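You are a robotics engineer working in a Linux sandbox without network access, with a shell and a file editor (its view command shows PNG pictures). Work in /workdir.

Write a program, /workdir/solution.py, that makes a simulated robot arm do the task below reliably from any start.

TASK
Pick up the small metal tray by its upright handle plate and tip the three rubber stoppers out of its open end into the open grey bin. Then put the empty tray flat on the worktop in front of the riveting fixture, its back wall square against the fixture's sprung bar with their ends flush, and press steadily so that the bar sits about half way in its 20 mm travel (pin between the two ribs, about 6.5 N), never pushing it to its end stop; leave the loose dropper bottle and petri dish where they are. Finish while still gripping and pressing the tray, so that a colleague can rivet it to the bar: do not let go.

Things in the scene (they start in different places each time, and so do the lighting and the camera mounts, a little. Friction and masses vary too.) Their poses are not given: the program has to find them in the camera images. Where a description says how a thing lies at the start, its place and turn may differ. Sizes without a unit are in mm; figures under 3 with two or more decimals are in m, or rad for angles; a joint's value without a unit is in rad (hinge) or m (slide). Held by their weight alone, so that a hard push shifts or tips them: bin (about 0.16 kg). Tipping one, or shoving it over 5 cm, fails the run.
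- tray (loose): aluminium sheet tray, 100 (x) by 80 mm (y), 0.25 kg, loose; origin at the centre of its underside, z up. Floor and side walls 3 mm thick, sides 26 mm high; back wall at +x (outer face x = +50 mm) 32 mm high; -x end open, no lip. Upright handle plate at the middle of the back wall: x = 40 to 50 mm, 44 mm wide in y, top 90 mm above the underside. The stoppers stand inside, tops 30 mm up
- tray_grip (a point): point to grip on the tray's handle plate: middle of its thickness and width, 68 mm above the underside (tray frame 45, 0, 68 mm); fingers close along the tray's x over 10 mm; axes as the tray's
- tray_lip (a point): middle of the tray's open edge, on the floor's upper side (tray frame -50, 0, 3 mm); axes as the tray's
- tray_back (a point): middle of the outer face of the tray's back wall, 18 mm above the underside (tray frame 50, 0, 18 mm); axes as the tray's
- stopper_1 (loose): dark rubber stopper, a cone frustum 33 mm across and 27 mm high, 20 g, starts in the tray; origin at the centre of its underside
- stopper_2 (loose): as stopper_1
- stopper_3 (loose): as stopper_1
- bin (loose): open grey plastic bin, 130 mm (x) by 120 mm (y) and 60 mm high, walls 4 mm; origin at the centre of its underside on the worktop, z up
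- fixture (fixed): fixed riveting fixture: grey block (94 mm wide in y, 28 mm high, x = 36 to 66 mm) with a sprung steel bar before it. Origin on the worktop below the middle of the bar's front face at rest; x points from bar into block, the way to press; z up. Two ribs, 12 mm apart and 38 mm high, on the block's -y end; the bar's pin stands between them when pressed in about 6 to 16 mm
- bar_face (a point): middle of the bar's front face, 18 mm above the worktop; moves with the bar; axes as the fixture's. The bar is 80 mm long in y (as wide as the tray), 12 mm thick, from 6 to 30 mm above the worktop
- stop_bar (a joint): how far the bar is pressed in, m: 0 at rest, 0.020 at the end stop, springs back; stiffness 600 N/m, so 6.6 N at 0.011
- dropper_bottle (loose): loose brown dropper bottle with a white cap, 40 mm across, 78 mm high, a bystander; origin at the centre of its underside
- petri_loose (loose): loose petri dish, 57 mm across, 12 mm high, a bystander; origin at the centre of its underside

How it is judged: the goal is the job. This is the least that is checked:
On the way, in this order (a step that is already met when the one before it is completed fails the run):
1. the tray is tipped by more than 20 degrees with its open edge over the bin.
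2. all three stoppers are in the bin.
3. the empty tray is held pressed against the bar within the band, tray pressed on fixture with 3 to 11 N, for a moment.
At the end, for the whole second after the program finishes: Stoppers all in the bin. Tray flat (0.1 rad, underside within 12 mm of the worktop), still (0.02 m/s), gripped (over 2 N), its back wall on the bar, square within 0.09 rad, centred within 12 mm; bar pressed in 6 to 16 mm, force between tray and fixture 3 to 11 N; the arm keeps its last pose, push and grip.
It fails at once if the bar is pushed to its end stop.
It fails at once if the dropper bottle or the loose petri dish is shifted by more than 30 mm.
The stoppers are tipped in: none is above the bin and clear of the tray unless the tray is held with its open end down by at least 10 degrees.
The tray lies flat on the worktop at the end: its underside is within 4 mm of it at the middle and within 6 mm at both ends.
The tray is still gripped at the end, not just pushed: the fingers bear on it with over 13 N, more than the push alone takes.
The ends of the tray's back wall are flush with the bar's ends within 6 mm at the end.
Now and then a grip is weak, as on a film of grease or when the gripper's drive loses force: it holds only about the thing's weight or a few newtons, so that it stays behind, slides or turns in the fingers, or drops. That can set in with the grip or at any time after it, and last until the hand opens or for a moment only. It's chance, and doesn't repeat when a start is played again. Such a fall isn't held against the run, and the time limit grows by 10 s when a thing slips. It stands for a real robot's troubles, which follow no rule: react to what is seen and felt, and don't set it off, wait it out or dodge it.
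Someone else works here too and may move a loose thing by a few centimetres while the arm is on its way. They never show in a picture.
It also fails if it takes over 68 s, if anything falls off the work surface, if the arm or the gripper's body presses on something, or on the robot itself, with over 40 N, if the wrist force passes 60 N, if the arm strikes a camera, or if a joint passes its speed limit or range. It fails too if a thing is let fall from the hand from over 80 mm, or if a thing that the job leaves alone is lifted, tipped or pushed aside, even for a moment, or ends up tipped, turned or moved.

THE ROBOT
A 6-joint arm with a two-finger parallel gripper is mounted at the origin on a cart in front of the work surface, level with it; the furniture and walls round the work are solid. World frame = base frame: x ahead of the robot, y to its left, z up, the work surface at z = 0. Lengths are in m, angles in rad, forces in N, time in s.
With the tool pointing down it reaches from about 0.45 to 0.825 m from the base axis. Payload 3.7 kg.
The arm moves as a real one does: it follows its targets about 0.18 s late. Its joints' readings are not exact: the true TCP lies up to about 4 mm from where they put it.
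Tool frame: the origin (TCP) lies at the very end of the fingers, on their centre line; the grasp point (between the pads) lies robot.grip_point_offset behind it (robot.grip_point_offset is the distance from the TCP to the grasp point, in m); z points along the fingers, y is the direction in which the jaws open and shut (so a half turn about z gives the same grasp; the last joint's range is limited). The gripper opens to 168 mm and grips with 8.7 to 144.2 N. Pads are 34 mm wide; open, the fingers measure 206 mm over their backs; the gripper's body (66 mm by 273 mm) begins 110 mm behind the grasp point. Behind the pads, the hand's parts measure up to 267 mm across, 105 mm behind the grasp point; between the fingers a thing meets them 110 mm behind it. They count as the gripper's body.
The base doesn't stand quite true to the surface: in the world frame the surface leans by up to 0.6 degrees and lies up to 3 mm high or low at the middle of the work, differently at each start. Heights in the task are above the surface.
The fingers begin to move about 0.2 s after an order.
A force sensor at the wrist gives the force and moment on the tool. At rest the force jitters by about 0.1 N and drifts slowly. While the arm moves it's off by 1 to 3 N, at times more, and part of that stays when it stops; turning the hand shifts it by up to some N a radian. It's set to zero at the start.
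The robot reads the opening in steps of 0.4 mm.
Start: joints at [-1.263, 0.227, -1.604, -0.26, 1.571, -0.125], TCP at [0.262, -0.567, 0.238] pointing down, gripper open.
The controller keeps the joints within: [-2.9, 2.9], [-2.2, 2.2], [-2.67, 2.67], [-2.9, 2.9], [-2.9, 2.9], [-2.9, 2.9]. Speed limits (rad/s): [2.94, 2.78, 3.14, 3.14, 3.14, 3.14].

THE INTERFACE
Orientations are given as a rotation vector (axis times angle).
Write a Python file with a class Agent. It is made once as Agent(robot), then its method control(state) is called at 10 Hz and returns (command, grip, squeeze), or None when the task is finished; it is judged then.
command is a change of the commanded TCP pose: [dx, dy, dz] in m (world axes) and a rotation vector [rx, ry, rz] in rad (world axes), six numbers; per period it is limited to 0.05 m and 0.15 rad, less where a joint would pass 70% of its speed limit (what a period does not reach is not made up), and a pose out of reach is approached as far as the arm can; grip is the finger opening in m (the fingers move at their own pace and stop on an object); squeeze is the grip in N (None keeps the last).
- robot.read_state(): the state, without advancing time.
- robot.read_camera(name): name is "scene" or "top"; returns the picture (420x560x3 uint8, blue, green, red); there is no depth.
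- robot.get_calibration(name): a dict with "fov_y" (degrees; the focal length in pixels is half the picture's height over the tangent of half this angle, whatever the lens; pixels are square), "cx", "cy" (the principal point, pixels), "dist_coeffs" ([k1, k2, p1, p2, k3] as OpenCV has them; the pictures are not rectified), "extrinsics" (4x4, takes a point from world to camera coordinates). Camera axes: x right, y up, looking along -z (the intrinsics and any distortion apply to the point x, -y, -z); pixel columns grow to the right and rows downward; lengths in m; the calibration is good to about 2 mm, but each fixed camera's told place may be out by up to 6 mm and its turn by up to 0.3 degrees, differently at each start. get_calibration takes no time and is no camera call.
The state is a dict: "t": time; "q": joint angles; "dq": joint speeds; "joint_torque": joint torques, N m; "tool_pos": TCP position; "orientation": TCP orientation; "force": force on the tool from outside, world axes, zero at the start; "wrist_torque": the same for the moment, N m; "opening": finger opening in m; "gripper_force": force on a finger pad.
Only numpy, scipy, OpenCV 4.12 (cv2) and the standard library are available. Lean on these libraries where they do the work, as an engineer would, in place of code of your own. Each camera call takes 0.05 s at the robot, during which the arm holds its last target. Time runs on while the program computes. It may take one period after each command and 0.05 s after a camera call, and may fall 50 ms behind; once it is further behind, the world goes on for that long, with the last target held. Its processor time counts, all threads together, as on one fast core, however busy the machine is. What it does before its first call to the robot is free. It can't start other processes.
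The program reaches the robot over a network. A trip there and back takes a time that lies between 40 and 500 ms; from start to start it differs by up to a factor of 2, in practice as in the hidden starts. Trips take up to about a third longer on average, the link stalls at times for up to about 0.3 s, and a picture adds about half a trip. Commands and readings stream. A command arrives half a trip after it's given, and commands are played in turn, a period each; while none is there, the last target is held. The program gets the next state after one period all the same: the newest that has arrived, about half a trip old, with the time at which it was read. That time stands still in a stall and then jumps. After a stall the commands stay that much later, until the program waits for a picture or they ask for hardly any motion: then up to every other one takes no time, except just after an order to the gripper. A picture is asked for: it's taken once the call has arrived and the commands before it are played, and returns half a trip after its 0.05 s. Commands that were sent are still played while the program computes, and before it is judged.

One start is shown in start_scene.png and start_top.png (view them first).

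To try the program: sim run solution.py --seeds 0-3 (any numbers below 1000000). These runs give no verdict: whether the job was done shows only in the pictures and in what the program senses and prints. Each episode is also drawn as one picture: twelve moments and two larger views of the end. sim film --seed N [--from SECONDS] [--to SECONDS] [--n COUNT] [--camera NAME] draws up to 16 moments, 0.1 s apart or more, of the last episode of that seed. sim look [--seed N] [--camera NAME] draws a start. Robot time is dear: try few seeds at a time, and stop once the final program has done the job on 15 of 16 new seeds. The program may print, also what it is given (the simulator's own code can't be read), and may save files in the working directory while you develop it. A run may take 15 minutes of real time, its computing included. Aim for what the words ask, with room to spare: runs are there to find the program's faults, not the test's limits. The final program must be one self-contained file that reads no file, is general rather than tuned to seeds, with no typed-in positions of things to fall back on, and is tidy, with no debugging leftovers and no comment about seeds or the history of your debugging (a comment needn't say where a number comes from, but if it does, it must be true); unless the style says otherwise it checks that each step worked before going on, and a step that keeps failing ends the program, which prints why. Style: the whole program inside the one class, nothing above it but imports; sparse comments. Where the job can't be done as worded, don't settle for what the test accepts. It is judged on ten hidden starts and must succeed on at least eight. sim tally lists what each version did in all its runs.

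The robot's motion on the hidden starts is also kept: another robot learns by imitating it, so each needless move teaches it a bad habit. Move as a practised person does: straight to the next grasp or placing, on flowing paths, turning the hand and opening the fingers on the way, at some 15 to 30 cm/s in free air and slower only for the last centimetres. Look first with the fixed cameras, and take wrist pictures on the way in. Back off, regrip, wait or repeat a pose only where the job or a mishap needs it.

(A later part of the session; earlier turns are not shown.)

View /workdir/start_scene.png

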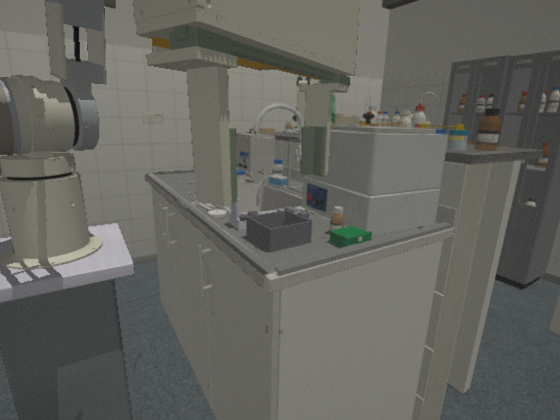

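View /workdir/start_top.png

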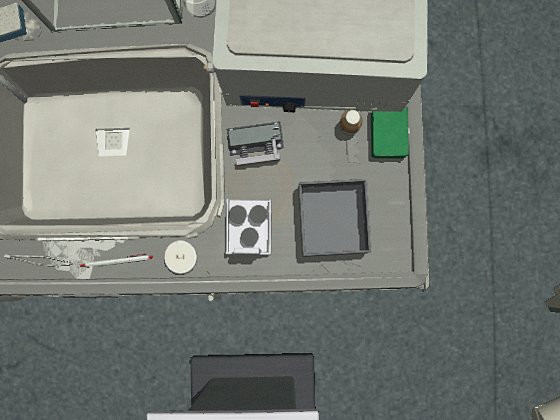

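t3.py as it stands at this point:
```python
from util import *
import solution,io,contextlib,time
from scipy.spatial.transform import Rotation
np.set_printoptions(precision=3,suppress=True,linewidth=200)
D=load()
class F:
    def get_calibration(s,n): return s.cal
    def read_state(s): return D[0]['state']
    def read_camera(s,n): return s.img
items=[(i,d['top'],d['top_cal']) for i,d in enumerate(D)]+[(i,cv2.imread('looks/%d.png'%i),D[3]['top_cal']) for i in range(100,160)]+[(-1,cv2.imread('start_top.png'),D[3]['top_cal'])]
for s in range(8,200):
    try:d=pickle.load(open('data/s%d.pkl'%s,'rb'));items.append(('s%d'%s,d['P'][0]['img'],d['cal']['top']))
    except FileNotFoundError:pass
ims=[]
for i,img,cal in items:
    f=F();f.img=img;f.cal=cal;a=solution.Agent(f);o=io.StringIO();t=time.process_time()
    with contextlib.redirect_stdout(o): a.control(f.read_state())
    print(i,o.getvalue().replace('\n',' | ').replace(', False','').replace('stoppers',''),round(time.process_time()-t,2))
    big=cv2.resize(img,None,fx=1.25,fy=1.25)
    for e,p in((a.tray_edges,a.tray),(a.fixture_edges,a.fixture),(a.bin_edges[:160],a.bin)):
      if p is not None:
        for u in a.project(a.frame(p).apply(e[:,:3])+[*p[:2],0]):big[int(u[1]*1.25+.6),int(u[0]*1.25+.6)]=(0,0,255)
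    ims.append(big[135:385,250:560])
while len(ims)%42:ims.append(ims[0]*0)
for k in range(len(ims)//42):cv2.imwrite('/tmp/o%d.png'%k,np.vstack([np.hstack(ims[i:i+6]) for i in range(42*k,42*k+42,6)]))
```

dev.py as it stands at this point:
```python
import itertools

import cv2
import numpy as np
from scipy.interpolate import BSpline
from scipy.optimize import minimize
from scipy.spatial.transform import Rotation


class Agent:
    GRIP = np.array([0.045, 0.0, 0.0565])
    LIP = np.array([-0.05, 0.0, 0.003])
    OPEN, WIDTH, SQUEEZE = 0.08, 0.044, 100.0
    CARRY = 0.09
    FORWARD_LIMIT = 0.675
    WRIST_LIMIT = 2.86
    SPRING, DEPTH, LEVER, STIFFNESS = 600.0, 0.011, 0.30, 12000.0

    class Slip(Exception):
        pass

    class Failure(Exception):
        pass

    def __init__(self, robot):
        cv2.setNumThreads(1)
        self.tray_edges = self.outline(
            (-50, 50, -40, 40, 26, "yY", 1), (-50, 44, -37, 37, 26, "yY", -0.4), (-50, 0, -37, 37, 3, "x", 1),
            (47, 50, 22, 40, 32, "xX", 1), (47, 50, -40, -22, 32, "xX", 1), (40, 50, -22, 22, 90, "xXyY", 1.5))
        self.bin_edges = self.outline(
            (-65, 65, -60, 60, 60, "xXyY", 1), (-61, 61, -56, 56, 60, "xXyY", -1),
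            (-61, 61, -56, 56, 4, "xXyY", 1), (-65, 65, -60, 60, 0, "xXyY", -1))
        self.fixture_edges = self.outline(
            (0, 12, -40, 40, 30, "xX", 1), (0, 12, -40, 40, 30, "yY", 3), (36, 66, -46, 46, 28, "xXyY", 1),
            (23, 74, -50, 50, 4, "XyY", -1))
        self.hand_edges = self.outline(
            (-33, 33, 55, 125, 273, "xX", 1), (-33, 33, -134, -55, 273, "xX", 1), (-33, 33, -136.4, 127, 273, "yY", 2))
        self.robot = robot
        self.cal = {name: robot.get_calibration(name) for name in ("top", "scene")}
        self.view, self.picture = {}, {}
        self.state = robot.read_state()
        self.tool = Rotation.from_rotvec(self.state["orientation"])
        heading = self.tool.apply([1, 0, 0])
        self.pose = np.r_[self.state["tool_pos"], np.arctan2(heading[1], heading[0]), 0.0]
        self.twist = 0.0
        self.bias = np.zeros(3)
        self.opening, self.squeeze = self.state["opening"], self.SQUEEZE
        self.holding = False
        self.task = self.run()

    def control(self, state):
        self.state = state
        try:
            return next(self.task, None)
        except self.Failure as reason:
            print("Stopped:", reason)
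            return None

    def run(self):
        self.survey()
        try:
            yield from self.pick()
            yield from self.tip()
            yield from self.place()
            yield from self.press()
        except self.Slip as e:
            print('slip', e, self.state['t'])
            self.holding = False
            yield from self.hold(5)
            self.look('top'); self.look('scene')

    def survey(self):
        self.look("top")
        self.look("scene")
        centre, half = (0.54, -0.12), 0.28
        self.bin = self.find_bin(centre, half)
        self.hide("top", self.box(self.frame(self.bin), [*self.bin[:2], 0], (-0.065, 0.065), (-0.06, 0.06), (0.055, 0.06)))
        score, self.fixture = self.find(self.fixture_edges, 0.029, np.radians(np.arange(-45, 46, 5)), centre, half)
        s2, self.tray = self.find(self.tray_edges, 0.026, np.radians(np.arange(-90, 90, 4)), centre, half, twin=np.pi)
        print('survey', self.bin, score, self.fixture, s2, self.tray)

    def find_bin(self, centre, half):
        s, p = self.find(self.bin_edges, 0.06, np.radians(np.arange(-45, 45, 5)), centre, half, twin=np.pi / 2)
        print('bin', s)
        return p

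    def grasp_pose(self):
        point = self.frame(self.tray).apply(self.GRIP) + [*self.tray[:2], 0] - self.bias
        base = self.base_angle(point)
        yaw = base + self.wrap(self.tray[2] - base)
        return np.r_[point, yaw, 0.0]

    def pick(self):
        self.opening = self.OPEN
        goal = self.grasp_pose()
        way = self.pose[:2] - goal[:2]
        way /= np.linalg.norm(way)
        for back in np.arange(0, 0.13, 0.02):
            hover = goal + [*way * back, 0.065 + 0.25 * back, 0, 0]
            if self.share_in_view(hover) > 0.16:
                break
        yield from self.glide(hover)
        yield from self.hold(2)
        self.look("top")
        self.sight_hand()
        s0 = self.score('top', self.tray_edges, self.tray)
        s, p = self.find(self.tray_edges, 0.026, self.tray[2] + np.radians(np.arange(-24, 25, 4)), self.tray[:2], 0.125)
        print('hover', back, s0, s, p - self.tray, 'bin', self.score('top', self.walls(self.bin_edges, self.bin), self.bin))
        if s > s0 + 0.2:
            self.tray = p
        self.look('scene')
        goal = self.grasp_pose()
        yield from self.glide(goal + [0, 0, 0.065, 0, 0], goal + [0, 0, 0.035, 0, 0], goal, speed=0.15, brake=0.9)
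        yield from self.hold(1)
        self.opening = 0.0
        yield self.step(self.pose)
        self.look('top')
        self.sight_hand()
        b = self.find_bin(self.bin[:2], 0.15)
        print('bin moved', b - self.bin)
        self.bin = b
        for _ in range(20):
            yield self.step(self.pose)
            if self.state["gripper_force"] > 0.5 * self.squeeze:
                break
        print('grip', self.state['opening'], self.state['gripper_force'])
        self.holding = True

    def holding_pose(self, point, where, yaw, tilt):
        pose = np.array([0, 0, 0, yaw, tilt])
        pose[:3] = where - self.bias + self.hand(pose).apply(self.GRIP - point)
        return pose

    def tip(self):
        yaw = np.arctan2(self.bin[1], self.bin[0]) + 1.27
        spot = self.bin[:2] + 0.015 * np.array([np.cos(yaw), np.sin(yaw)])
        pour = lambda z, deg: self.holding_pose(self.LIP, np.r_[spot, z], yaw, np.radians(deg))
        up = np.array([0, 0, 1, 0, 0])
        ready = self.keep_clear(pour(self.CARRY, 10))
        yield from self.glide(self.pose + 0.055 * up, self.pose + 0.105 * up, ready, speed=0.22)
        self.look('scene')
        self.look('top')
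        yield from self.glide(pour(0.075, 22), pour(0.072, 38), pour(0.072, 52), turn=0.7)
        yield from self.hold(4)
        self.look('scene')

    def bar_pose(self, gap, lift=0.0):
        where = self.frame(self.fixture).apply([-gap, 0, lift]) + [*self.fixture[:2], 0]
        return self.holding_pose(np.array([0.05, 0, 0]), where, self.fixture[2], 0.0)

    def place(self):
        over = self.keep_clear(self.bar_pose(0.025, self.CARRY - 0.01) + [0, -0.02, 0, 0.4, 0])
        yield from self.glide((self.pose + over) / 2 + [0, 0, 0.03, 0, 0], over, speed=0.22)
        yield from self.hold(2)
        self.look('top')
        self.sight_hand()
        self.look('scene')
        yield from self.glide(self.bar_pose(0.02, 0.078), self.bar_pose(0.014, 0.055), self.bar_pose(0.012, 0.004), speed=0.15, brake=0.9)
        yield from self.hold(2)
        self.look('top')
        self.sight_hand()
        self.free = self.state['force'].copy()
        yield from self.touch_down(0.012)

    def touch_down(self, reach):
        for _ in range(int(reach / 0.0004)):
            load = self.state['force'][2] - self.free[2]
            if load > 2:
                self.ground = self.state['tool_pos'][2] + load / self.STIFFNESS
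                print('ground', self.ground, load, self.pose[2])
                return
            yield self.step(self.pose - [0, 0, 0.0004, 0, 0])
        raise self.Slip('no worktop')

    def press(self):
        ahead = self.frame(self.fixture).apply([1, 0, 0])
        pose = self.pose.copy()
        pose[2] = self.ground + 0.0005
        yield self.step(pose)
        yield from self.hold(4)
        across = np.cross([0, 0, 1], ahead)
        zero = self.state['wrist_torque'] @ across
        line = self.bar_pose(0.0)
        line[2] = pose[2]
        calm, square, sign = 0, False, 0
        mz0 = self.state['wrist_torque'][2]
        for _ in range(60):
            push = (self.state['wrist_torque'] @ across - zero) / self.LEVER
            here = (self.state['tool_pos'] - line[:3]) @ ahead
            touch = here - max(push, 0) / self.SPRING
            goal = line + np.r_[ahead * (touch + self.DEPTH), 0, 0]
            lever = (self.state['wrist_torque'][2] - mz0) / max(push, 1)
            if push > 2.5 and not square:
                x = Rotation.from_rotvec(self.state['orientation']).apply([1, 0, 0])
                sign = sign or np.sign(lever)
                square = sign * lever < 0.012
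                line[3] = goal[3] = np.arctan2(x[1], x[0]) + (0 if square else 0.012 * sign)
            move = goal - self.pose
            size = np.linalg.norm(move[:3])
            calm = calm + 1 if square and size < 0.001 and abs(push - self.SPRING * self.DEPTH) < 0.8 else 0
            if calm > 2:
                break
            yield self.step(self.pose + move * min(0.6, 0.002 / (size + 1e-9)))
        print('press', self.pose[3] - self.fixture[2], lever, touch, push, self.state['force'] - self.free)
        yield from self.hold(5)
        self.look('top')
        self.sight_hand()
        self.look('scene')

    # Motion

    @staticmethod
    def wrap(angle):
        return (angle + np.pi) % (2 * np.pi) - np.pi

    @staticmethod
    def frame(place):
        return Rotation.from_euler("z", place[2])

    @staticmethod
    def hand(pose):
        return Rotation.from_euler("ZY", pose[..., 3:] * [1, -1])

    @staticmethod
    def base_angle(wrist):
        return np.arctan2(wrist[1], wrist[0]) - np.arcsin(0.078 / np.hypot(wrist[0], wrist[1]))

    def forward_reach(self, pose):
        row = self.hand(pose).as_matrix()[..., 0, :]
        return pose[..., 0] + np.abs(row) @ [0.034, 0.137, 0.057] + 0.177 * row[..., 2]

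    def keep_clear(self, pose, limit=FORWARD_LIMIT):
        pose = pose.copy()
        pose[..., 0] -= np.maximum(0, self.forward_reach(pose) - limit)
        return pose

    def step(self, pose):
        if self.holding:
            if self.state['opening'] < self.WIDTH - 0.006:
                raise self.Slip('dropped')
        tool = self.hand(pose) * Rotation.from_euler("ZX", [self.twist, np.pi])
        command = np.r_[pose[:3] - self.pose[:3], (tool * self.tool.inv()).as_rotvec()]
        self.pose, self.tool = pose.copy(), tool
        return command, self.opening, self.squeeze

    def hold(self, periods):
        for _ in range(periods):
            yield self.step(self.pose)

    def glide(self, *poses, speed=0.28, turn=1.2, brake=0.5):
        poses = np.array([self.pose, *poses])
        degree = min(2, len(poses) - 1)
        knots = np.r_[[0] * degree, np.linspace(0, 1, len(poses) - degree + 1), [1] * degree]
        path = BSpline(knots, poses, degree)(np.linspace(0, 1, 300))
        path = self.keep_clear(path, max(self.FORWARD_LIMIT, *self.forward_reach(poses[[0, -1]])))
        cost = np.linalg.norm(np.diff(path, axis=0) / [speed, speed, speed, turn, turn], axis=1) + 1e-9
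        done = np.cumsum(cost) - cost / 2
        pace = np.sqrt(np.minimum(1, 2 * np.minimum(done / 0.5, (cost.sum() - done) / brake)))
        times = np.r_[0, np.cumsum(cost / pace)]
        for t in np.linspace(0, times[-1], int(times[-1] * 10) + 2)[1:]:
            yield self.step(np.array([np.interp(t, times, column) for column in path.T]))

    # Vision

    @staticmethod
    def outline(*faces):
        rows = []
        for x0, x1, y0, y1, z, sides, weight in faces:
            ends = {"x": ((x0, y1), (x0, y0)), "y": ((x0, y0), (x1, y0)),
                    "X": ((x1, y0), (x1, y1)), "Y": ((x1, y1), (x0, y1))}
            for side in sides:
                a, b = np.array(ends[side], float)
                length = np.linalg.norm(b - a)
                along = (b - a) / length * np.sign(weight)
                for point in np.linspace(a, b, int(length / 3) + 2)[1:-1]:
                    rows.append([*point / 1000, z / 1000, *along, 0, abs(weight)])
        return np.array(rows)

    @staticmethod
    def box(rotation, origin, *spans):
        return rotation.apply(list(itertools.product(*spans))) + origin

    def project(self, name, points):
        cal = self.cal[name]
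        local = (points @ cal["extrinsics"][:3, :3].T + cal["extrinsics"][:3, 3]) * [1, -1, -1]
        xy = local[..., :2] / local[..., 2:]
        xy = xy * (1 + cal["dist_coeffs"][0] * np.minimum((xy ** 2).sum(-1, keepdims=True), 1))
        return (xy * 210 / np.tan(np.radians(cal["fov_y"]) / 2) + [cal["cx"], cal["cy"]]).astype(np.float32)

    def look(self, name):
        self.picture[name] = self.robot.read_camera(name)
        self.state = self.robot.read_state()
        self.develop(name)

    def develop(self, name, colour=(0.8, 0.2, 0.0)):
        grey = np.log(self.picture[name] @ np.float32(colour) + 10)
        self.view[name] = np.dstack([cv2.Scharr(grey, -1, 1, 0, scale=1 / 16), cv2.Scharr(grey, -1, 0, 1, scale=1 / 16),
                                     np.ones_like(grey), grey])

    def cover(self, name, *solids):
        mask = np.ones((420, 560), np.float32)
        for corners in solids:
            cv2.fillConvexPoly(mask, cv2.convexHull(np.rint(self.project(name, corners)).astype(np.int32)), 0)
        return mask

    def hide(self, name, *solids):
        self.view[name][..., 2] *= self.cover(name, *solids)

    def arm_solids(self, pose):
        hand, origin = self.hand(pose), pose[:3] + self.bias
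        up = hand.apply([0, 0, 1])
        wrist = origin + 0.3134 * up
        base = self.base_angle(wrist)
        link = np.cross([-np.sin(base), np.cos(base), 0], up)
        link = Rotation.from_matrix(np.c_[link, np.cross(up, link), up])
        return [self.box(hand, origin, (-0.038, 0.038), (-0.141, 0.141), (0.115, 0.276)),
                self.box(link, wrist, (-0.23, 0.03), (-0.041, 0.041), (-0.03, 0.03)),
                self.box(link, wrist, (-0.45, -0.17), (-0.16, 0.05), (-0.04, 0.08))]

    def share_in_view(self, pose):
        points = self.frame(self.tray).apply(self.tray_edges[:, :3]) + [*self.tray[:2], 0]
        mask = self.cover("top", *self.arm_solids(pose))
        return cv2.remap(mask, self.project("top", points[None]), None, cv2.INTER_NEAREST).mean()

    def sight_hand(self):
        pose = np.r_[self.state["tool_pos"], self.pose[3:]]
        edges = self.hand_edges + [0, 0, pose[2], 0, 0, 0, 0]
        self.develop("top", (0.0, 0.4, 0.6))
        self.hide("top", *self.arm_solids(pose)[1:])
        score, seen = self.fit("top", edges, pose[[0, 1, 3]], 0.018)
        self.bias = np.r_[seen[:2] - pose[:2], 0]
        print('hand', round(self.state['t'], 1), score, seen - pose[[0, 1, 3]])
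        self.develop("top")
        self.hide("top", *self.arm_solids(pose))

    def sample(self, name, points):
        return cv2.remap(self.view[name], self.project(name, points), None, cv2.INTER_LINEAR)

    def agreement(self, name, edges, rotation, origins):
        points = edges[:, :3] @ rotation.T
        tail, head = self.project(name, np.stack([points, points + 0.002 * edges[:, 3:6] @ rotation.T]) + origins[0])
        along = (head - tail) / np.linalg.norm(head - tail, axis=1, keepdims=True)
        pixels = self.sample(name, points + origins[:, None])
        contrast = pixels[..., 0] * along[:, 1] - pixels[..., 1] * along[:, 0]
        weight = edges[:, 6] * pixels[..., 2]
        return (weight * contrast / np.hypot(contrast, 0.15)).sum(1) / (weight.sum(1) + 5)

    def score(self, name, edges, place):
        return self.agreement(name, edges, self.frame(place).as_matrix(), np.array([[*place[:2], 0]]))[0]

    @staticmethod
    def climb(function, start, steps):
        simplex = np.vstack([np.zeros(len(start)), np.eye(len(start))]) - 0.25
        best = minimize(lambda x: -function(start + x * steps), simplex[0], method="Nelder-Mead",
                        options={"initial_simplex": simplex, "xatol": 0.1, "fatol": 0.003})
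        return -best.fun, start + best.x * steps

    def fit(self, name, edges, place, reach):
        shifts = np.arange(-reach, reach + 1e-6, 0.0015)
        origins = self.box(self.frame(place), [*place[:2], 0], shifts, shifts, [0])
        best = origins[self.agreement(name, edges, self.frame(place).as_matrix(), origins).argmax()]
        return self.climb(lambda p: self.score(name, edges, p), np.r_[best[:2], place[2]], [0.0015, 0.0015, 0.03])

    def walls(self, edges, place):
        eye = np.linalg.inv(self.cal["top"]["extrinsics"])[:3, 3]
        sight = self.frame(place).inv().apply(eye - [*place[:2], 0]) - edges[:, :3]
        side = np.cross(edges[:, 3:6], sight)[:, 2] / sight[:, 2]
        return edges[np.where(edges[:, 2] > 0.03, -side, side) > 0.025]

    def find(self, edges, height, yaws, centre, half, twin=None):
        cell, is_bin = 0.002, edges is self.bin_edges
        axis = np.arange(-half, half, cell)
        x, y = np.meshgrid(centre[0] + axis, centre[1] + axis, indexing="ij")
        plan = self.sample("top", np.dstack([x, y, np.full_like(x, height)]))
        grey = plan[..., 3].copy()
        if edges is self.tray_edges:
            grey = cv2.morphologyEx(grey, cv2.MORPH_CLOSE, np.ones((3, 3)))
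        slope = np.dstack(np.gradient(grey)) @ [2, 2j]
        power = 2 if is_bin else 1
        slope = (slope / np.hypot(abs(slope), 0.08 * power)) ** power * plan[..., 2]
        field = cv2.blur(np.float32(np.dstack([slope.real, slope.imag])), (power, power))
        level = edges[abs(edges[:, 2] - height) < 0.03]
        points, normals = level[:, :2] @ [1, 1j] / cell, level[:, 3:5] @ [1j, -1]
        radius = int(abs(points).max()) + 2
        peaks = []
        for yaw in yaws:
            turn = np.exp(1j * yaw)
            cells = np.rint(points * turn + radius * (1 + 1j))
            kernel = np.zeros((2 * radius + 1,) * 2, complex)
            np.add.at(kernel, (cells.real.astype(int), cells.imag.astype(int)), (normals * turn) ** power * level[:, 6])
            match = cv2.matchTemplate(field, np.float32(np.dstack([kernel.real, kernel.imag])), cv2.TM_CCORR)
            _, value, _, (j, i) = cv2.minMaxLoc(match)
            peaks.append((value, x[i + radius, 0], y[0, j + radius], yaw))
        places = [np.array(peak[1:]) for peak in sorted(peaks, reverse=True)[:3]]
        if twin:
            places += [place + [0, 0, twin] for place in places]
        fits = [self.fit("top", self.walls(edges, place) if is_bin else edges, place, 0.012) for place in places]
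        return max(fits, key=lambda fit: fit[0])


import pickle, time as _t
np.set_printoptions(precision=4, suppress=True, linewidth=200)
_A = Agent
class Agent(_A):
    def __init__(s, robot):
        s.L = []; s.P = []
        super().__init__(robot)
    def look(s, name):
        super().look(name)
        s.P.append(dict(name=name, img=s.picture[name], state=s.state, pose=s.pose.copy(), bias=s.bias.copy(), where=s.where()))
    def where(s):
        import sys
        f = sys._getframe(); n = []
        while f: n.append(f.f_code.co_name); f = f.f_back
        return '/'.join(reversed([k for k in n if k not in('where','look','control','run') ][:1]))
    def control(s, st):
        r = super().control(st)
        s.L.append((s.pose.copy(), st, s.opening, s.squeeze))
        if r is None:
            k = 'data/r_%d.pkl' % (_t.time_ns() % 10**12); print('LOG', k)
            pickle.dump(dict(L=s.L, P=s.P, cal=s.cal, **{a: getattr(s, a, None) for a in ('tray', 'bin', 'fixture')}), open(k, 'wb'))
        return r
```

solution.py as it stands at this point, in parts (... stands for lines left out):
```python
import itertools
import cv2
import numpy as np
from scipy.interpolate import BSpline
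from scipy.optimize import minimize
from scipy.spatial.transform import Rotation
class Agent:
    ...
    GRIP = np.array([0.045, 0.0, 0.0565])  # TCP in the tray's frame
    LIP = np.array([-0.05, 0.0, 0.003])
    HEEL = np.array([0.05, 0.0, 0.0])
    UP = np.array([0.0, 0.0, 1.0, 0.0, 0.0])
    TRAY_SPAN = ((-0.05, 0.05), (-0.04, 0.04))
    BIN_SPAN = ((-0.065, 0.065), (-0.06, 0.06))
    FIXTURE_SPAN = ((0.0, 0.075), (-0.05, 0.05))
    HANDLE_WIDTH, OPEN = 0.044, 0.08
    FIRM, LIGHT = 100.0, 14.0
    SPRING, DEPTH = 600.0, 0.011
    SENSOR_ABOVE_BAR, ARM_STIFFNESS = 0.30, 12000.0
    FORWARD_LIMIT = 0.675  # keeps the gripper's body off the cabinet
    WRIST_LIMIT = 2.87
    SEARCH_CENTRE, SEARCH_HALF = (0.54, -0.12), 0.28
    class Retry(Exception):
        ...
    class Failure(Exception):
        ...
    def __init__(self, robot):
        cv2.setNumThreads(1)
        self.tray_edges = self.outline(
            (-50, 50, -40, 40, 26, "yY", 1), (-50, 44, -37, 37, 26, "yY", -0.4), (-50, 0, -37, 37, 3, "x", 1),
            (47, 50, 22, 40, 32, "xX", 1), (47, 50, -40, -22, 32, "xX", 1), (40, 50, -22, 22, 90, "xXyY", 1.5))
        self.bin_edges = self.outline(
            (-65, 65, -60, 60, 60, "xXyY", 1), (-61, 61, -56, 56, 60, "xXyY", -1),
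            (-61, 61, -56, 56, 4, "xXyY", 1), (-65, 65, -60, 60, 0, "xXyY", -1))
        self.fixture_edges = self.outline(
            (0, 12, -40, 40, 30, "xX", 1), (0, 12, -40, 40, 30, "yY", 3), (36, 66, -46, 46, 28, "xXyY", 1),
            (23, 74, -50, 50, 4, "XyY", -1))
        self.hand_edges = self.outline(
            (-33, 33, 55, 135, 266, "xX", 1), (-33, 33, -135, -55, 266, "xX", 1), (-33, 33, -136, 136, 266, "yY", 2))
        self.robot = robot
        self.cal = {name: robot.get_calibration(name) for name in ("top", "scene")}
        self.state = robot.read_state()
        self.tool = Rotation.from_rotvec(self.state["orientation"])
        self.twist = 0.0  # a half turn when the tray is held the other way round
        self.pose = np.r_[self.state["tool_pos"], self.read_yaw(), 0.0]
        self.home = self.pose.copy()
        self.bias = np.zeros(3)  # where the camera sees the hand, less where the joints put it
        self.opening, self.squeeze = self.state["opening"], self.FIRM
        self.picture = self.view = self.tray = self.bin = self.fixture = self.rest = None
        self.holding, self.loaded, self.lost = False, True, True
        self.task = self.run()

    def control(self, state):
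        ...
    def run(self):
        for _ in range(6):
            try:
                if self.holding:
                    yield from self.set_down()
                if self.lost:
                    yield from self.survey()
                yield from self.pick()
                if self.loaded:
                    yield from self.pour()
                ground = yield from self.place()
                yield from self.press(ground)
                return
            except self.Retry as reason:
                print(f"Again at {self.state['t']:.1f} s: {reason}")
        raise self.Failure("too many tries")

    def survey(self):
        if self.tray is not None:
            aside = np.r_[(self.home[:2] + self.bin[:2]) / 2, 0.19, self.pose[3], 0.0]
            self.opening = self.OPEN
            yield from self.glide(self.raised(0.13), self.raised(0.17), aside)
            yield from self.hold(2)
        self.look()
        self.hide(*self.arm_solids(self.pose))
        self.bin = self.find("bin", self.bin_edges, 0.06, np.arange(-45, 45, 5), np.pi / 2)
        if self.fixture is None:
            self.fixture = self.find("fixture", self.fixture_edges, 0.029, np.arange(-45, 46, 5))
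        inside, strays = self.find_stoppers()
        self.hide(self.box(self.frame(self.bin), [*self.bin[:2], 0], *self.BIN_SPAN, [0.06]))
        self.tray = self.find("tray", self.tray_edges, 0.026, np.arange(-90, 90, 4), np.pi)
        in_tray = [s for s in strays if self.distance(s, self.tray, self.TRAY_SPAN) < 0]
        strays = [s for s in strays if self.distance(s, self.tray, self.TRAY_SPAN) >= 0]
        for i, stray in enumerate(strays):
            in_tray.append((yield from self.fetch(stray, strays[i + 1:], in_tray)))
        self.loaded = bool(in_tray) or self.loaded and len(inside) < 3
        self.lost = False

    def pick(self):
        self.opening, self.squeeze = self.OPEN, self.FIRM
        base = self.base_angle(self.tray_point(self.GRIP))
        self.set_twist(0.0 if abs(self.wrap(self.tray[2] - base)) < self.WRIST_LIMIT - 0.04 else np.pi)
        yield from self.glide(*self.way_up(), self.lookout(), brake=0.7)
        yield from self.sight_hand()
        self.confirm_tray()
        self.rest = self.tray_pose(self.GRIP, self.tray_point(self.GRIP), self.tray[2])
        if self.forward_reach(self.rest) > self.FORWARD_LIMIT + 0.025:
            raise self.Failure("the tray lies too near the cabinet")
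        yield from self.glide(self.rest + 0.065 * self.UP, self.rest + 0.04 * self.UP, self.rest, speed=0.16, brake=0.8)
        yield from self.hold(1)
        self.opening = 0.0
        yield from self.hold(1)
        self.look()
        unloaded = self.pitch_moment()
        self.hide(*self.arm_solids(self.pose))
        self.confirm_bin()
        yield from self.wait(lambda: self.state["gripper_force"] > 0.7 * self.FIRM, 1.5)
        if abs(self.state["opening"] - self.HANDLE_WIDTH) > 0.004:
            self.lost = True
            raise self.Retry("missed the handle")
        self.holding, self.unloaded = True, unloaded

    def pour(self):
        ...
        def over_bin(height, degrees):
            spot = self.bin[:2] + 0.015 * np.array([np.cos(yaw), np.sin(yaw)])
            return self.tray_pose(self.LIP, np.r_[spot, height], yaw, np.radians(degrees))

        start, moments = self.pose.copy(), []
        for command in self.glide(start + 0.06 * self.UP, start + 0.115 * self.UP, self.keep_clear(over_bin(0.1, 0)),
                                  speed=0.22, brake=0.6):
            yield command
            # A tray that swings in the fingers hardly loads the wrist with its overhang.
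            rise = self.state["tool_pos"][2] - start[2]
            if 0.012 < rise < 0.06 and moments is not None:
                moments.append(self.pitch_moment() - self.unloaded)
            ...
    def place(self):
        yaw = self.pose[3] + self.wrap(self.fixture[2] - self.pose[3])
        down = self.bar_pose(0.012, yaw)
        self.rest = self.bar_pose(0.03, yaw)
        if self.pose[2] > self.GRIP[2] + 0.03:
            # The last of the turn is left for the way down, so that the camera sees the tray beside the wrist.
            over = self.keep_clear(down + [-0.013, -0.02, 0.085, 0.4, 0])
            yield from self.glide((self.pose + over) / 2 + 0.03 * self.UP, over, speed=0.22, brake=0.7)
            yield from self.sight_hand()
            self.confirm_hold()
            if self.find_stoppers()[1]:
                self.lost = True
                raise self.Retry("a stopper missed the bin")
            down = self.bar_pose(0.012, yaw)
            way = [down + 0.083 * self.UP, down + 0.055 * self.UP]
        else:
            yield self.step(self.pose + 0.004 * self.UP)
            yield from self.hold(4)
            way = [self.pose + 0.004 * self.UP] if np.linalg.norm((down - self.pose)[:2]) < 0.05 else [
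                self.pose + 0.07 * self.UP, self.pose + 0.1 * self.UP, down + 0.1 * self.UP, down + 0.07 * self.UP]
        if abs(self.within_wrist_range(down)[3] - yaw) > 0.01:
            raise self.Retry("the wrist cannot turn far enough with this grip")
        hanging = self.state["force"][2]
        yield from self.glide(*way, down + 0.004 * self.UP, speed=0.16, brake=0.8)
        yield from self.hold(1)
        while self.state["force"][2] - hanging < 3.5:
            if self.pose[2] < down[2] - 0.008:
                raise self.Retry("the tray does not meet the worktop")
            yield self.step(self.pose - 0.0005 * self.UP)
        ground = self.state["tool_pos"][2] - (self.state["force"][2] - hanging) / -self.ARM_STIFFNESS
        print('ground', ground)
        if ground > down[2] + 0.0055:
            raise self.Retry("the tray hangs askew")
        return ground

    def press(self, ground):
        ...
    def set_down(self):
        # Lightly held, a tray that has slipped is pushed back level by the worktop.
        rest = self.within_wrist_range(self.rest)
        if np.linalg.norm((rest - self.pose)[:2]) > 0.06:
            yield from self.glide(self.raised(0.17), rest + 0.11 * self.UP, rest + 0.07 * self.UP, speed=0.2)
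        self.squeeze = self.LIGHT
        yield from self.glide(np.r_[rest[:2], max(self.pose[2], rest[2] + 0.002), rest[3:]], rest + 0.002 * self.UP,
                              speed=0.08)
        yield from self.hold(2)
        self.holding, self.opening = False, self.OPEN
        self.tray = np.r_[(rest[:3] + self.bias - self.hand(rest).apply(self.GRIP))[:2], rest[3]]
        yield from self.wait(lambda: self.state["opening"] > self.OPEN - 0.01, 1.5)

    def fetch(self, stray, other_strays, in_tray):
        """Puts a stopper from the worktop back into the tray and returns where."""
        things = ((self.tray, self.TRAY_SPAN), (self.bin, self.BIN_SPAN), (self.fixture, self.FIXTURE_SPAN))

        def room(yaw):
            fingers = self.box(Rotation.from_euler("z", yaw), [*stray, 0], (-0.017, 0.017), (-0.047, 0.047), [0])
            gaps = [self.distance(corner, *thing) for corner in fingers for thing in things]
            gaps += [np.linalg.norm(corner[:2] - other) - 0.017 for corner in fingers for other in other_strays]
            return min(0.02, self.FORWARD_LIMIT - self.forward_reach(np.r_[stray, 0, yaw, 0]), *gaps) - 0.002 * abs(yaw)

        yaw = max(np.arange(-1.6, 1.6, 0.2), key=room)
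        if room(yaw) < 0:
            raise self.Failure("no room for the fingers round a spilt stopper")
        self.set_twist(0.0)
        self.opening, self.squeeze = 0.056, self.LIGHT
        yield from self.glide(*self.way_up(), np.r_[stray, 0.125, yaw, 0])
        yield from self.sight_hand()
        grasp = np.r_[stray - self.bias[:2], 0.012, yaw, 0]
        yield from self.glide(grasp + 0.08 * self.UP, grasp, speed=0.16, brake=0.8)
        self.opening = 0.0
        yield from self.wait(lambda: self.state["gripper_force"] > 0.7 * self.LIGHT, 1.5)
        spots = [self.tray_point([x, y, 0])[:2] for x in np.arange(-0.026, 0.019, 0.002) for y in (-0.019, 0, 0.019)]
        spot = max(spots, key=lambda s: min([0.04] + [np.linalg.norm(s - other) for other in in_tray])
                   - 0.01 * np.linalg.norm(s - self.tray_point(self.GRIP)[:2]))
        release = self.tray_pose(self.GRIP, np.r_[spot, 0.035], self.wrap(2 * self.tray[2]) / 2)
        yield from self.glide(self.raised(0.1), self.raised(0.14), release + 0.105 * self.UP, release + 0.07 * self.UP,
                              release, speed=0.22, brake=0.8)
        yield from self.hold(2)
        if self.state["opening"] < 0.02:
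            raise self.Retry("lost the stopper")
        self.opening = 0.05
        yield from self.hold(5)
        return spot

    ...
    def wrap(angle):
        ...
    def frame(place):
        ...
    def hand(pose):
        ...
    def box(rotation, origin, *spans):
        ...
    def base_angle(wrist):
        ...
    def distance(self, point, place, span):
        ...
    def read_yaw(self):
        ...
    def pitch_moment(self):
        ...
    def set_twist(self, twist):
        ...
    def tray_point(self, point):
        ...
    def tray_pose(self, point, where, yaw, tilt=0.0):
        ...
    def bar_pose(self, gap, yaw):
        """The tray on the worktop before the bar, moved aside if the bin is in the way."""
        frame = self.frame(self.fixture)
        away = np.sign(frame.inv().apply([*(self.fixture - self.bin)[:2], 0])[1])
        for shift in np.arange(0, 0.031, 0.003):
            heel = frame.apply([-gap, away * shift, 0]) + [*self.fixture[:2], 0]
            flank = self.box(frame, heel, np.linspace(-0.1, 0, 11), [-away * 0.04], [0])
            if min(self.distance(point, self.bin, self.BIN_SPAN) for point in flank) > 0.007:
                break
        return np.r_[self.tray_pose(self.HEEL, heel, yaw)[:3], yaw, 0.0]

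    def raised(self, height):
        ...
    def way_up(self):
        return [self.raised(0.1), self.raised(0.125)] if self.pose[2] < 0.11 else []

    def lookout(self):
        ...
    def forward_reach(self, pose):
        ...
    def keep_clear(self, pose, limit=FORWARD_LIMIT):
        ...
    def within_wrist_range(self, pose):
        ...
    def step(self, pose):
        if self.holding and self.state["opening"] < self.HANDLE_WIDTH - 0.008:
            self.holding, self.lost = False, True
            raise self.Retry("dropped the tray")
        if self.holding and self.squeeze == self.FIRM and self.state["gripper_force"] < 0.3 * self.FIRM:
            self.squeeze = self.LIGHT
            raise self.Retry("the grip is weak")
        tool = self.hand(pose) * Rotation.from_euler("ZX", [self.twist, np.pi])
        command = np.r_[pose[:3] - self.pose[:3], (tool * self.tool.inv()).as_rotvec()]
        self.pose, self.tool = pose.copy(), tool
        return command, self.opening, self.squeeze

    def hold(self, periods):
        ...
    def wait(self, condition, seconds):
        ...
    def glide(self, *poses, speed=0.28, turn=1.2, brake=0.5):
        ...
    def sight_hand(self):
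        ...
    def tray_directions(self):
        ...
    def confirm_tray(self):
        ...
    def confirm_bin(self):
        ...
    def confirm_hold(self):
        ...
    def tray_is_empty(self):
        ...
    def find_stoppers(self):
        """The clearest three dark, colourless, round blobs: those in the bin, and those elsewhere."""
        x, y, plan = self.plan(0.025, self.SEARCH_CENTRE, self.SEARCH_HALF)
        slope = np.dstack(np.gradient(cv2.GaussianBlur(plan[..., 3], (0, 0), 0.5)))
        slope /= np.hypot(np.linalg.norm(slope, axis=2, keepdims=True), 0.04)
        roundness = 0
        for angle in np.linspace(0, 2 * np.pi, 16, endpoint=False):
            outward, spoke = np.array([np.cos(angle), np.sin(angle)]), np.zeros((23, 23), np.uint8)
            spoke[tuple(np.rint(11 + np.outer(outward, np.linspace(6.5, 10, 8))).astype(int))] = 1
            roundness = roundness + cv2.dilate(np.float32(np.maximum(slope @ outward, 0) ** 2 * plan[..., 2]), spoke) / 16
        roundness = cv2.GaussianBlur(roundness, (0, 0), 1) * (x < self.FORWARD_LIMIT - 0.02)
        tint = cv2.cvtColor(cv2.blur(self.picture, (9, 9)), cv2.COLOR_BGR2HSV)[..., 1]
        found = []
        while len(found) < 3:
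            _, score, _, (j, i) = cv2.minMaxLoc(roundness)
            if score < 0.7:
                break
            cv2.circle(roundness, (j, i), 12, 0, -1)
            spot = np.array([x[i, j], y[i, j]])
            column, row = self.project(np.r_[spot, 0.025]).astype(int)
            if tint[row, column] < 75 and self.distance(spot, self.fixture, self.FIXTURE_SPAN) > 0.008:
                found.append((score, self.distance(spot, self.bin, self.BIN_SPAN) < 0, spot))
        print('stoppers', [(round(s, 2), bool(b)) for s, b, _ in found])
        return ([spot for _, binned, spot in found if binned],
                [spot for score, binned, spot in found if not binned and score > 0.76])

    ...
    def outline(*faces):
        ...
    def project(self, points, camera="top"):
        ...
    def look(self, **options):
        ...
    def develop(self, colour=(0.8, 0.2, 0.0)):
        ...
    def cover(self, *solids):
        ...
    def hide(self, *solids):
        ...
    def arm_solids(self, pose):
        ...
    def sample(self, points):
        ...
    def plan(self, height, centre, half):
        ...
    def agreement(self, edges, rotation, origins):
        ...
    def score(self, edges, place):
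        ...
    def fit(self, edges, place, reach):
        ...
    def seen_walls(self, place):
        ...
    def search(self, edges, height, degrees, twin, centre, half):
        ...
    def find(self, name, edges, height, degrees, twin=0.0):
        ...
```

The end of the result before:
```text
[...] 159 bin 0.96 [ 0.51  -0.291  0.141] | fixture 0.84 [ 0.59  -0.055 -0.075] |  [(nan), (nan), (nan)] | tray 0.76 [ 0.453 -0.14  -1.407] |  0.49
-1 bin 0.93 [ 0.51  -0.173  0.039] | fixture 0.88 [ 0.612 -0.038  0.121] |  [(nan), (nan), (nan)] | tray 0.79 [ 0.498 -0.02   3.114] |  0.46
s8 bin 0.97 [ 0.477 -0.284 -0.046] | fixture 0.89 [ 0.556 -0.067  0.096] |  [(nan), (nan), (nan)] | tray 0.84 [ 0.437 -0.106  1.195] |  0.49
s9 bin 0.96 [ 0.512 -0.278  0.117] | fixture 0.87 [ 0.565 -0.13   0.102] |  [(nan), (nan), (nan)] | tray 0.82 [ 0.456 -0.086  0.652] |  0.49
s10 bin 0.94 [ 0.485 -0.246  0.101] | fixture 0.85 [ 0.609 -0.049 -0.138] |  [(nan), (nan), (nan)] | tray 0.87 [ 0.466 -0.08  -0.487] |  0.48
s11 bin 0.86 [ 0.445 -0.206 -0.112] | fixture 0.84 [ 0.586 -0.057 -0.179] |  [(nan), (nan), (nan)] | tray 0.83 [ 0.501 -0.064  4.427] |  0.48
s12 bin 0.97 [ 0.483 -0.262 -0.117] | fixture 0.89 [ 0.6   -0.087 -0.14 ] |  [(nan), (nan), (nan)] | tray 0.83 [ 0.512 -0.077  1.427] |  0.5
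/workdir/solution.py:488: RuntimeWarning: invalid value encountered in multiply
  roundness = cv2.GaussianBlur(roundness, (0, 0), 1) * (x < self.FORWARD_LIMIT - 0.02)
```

```bash
cd /workdir; python - <<'E'
s=open('solution.py').read()
def rep(a,b):
    global s
    assert s.count(a)==1,a
    s=s.replace(a,b)
rep('''            roundness = roundness + cv2.dilate(np.float32(np.maximum(slope @ outward, 0) ** 2 * plan[..., 2]), spoke) / 16
''','''            rising = np.float32(np.maximum(slope @ outward, 0) ** 2 * plan[..., 2])
            roundness = roundness + cv2.dilate(rising, spoke, borderValue=0) / 16
''')
rep('''        self.holding, self.loaded, self.lost = False, True, True
''','''        self.holding = self.firm = False
        self.loaded = self.lost = True
        self.idle_moment = 0.0
''')
rep('''                print(f"Again''','''                self.firm = False
                print(f"Again''')
rep('''        self.opening = 0.0
        yield from self.hold(1)
        self.look()
        unloaded = self.pitch_moment()
''','''        self.idle_moment, self.opening = self.pitch_moment(), 0.0
        yield from self.hold(1)
        self.look()
''')
rep("self.holding, self.unloaded = True, unloaded","self.holding = self.firm = True")
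rep("- self.unloaded","- self.idle_moment")
rep('''        if self.holding and self.squeeze == self.FIRM and self.state["gripper_force"] < 0.3 * self.FIRM:
            self.squeeze = self.LIGHT
''','''        if self.firm and self.state["gripper_force"] < 0.3 * self.FIRM:
''')
a=s.index("        down = self.bar_pose(0.012, yaw)\n        self.rest");b=s.index("        if abs(self.within_wrist_range(down)")
s=s[:a]+'''        down = self.bar_pose(0.012, yaw)
        self.rest = self.bar_pose(0.03, self.within_wrist_range(down)[3])
        if np.linalg.norm((down - self.pose)[:3]) < 0.05 and abs(yaw - self.pose[3]) < 0.35:
            yield from self.glide(self.pose + 0.005 * self.UP)
            yield from self.hold(3)
            way = []
        else:
            # The last of the turn is left for the way down, so that the camera sees the tray beside the wrist.
            over = self.keep_clear(down + [-0.013, -0.02, 0.085, 0.4, 0])
            way = self.way_up() or [(self.pose + over) / 2 + 0.03 * self.UP]
            yield from self.glide(*way, over, speed=0.22, brake=0.7)
            yield from self.sight_hand()
            self.confirm_hold()
            if self.find_stoppers()[1]:
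                self.lost = True
                raise self.Retry("a stopper missed the bin")
            down = self.bar_pose(0.012, yaw)
            way = [down + 0.083 * self.UP, down + 0.055 * self.UP]
'''+s[b:]
rep('- (self.state["force"][2] - hanging) / -self.ARM','+ (self.state["force"][2] - hanging) / self.ARM')
rep("return [self.raised(0.1), self.raised(0.125)] if self.pose[2] < 0.11 else []","return [self.raised(0.11), self.raised(0.15)] if self.pose[2] < 0.11 else []")
rep("flank = self.box(frame, heel,",'flank = self.box(Rotation.from_euler("z", yaw), heel,')
a=s.index("        rest = self.within_wrist_range(self.rest)");b=s.index("        yield from self.hold(2)\n        self.holding, self.opening")
s=s[:a]+'''        rest = self.rest
        if np.linalg.norm((rest - self.pose)[:2]) > 0.06:
            yield from self.glide(self.raised(0.17), rest + 0.11 * self.UP, rest + 0.08 * self.UP, speed=0.2)
        above, below = np.r_[rest[:2], max(self.pose[2], rest[2] + 0.002), rest[3:]], rest + 0.002 * self.UP
        self.squeeze = self.LIGHT
        yield from self.glide(above, 0.7 * above + 0.3 * below, below, speed=0.1, brake=0.8)
'''+s[b:]
open('solution.py','w').write(s)
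w=open('wrap.txt').read()
w=w.replace("def look(s, name):\n        super().look(name)","def look(s, **o):\n        super().look(**o); name='top'").replace("s.picture[name]","s.picture").replace("[k for k in n if k not in('where','look','control','run') ][:1]","[k for k in n if k not in('where','look','control','run','sight_hand') ][:1]")
w=w.replace("        r = super().control(st)\n","        r = super().control(st)\n        if r is not None: r = s.fault(st, r)\n").replace("    def where","    def fault(s, st, r): return r\n    def where")
open('wrap.txt','w').write(w)
E
python t3.py | sed 's/bin.*| fixture[^|]*|//' | awk '{print}' | cut -c1-110
```

```text
0   [(0.94), (0.94), (0.9)] | tray 0.83 [ 0.474 -0.043 -0.844] |  0.5
1   [(0.88), (0.83), (0.77)] | tray 0.89 [ 0.494 -0.053 -0.593] |  0.53
2   [(0.95), (0.95), (0.93)] | tray 0.79 [ 0.488 -0.039 -1.075] |  0.53
3   [(0.96), (0.96), (0.96)] | tray 0.63 [ 0.472 -0.128 -0.084] |  0.52
4   [(0.95), (0.93), (0.92)] | tray 0.85 [ 0.54  -0.113 -1.407] |  0.52
5   [(0.96), (0.95), (0.94)] | tray 0.82 [ 0.464 -0.125  1.211] |  0.54
6   [(0.95), (0.94), (0.92)] | tray 0.65 [ 0.474 -0.069  4.617] |  0.55
7   [(0.96), (0.95), (0.94)] | tray 0.84 [ 0.485 -0.126  0.092] |  0.51
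100   [(0.92), (0.9), (0.87)] | tray 0.84 [ 0.498 -0.016 -0.24 ] |  0.53
101   [(0.95), (0.92), (0.91)] | tray 0.84 [ 0.448 -0.107  0.154] |  0.53
102   [(0.9), (0.89), (0.87)] | tray 0.85 [ 0.483 -0.078  1.09 ] |  0.51
103   [(0.95), (0.95), (0.92)] | tray 0.83 [ 0.454 -0.023  1.189] |  0.5
104   [(0.96), (0.95), (0.92)] | tray 0.82 [ 0.447 -0.134 -1.285] |  0.52
105   [(0.95), (0.95), (0.94)] | tray 0.77 [ 0.469 -0.146  2.11 ] |  0.51
106   [(0.95), (0.95), (0.94)] | tray 0.82 [ 0.448 -0.054  0.897] |  0.5
107   [(0.95), (0.93), (0.93)] | tray 0.87 [ 0.455 -0.075 -0.158] |  0.52
108   [(0.95), (0.94), (0.93)] | tray 0.73 [ 0.505 -0.067  4.34 ] |  0.5
109   [(0.96), (0.96), (0.94)] | tray 0.7 [ 0.437 -0.094  1.349] |  0.51
110   [(0.92), (0.91), (0.91)] | tray 0.87 [ 0.489 -0.1    0.294] |  0.54
111   [(0.96), (0.95), (0.93)] | tray 0.79 [ 0.441 -0.064 -1.289] |  0.56
112   [(0.94), (0.91), (0.91)] | tray 0.78 [ 0.467 -0.119  3.423] |  0.55
113   [(0.96), (0.95), (0.95)] | tray 0.65 [ 0.473 -0.076 -0.466] |  0.54
114   [(0.95), (0.93), (0.91)] | tray 0.85 [ 0.513 -0.139 -1.265] |  0.54
115   [(0.95), (0.94), (0.93)] | tray 0.83 [ 0.463 -0.106 -0.021] |  0.52
116   [(0.94), (0.94), (0.91)] | tray 0.8 [ 0.456 -0.066 -0.237] |  0.51
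117   [(0.96), (0.95), (0.95)] | tray 0.76 [ 0.469 -0.07   0.036] |  0.52
118   [(0.95), (0.95), (0.92)] | tray 0.89 [ 0.475 -0.123 -0.043] |  0.52
119   [(0.93), (0.92), (0.91)] | tray 0.81 [ 0.465 -0.02   0.077] |  0.51
120   [(0.95), (0.95), (0.93)] | tray 0.78 [ 0.471 -0.057 -0.451] |  0.51
121   [(0.93), (0.91), (0.91)] | tray 0.86 [ 0.459 -0.105  0.094] |  0.54
122   [(0.95), (0.94), (0.92)] | tray 0.86 [ 0.474 -0.103  0.278] |  0.54
123   [(0.86), (0.77), (0.77)] | tray 0.92 [ 0.513 -0.101 -0.943] |  0.53
124   [(0.96), (0.94), (0.92)] | tray 0.85 [ 0.481 -0.087 -0.466] |  0.5
125   [(0.96), (0.94), (0.9)] | tray 0.78 [ 0.477 -0.066 -0.171] |  0.51
126   [(0.94), (0.91), (0.9)] | tray 0.77 [ 0.476 -0.012 -0.116] |  0.52
127   [(0.97), (0.95), (0.95)] | tray 0.81 [ 0.476 -0.068 -0.474] |  0.51
128   [(0.95), (0.93), (0.91)] | tray 0.88 [ 0.478 -0.046 -0.588] |  0.53
129   [(0.9), (0.88), (0.87)] | tray 0.86 [ 0.456 -0.043  0.383] |  0.52
130   [(0.92), (0.91), (0.88)] | tray 0.86 [ 0.498 -0.052  1.821] |  0.53
131   [(0.91), (0.89), (0.82)] | tray 0.76 [ 0.523 -0.1   -1.524] |  0.53
132   [(0.95), (0.95), (0.95)] | tray 0.86 [ 0.484 -0.111  0.017] |  0.52
133   [(0.9), (0.88), (0.86)] | tray 0.9 [ 0.463 -0.051  0.694] |  0.52
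134   [(0.96), (0.93), (0.85)] | tray 0.88 [ 0.496 -0.124  1.754] |  0.54
135   [(0.96), (0.89), (0.88)] | tray 0.89 [ 0.488 -0.063  1.916] |  0.51
136   [(0.95), (0.95), (0.94)] | tray 0.77 [ 0.466 -0.115  0.237] |  0.53
137   [(0.95), (0.94), (0.93)] | tray 0.81 [ 0.447 -0.068  1.779] |  0.53
138   [(0.95), (0.94), (0.94)] | tray 0.67 [ 0.456 -0.017 -1.102] |  0.49
139   [(0.94), (0.94), (0.94)] | tray 0.86 [ 0.466 -0.093 -0.759] |  0.51
140   [(0.95), (0.94), (0.92)] | tray 0.88 [ 0.471 -0.021 -0.791] |  0.52
141   [(0.93), (0.92), (0.89)] | tray 0.91 [ 0.486 -0.036  2.146] |  0.5
142   [(0.96), (0.95), (0.94)] | tray 0.81 [ 0.473 -0.082 -0.242] |  0.51
143   [(0.94), (0.93), (0.93)] | tray 0.8 [ 0.5   -0.084 -0.109] |  0.55
144   [(0.93), (0.93), (0.92)] | tray 0.89 [ 0.502 -0.109  0.109] |  0.52
145   [(0.96), (0.95), (0.95)] | tray 0.77 [ 0.527 -0.064 -0.099] |  0.54
146   [(0.88), (0.79), (0.76)] | tray 0.81 [ 0.435 -0.083  4.147] |  0.52
147   [(0.9), (0.9), (0.84)] | tray 0.92 [ 0.481 -0.066 -0.386] |  0.52
148   [(0.94), (0.93), (0.9)] | tray 0.81 [ 0.52  -0.055  1.335] |  0.48
149   [(0.96), (0.95), (0.9)] | tray 0.82 [ 0.48  -0.056  1.246] |  0.49
150   [(0.95), (0.92), (0.92)] | tray 0.87 [ 0.446 -0.091  0.445] |  0.49
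151   [(0.95), (0.95), (0.95)] | tray 0.78 [ 0.501 -0.065  1.222] |  0.48
152   [(0.96), (0.96), (0.94)] | tray 0.77 [ 0.461 -0.076  2.084] |  0.49
153   [(0.92), (0.91), (0.87)] | tray 0.83 [ 0.478 -0.079  0.94 ] |  0.51
154   [(0.96), (0.95), (0.94)] | tray 0.83 [ 0.471 -0.099 -0.3  ] |  0.52
155   [(0.96), (0.89), (0.88)] | tray 0.87 [ 0.499 -0.106  1.647] |  0.51
156   [(0.94), (0.93), (0.92)] | tray 0.82 [ 0.461 -0.068  3.897] |  0.52
157   [(0.93), (0.92), (0.91)] | tray 0.86 [ 0.48  -0.036 -0.106] |  0.53
158   [(0.95), (0.91), (0.91)] | tray 0.88 [ 0.445 -0.029  0.429] |  0.52
159   [(0.96), (0.95), (0.88)] | tray 0.76 [ 0.453 -0.14  -1.407] |  0.53
-1   [(0.95), (0.93), (0.92)] | tray 0.79 [ 0.498 -0.02   3.114] |  0.49
s8   [(0.95), (0.94), (0.89)] | tray 0.84 [ 0.437 -0.106  1.195] |  0.52
s9   [(0.93), (0.93), (0.92)] | tray 0.82 [ 0.456 -0.086  0.652] |  0.51
s10   [(0.95), (0.94), (0.94)] | tray 0.87 [ 0.466 -0.08  -0.487] |  0.49
s11   [(0.93), (0.92), (0.92)] | tray 0.83 [ 0.501 -0.064  4.427] |  0.51
s12   [(0.96), (0.96), (0.94)] | tray 0.83 [ 0.512 -0.077  1.427] |  0.51
```

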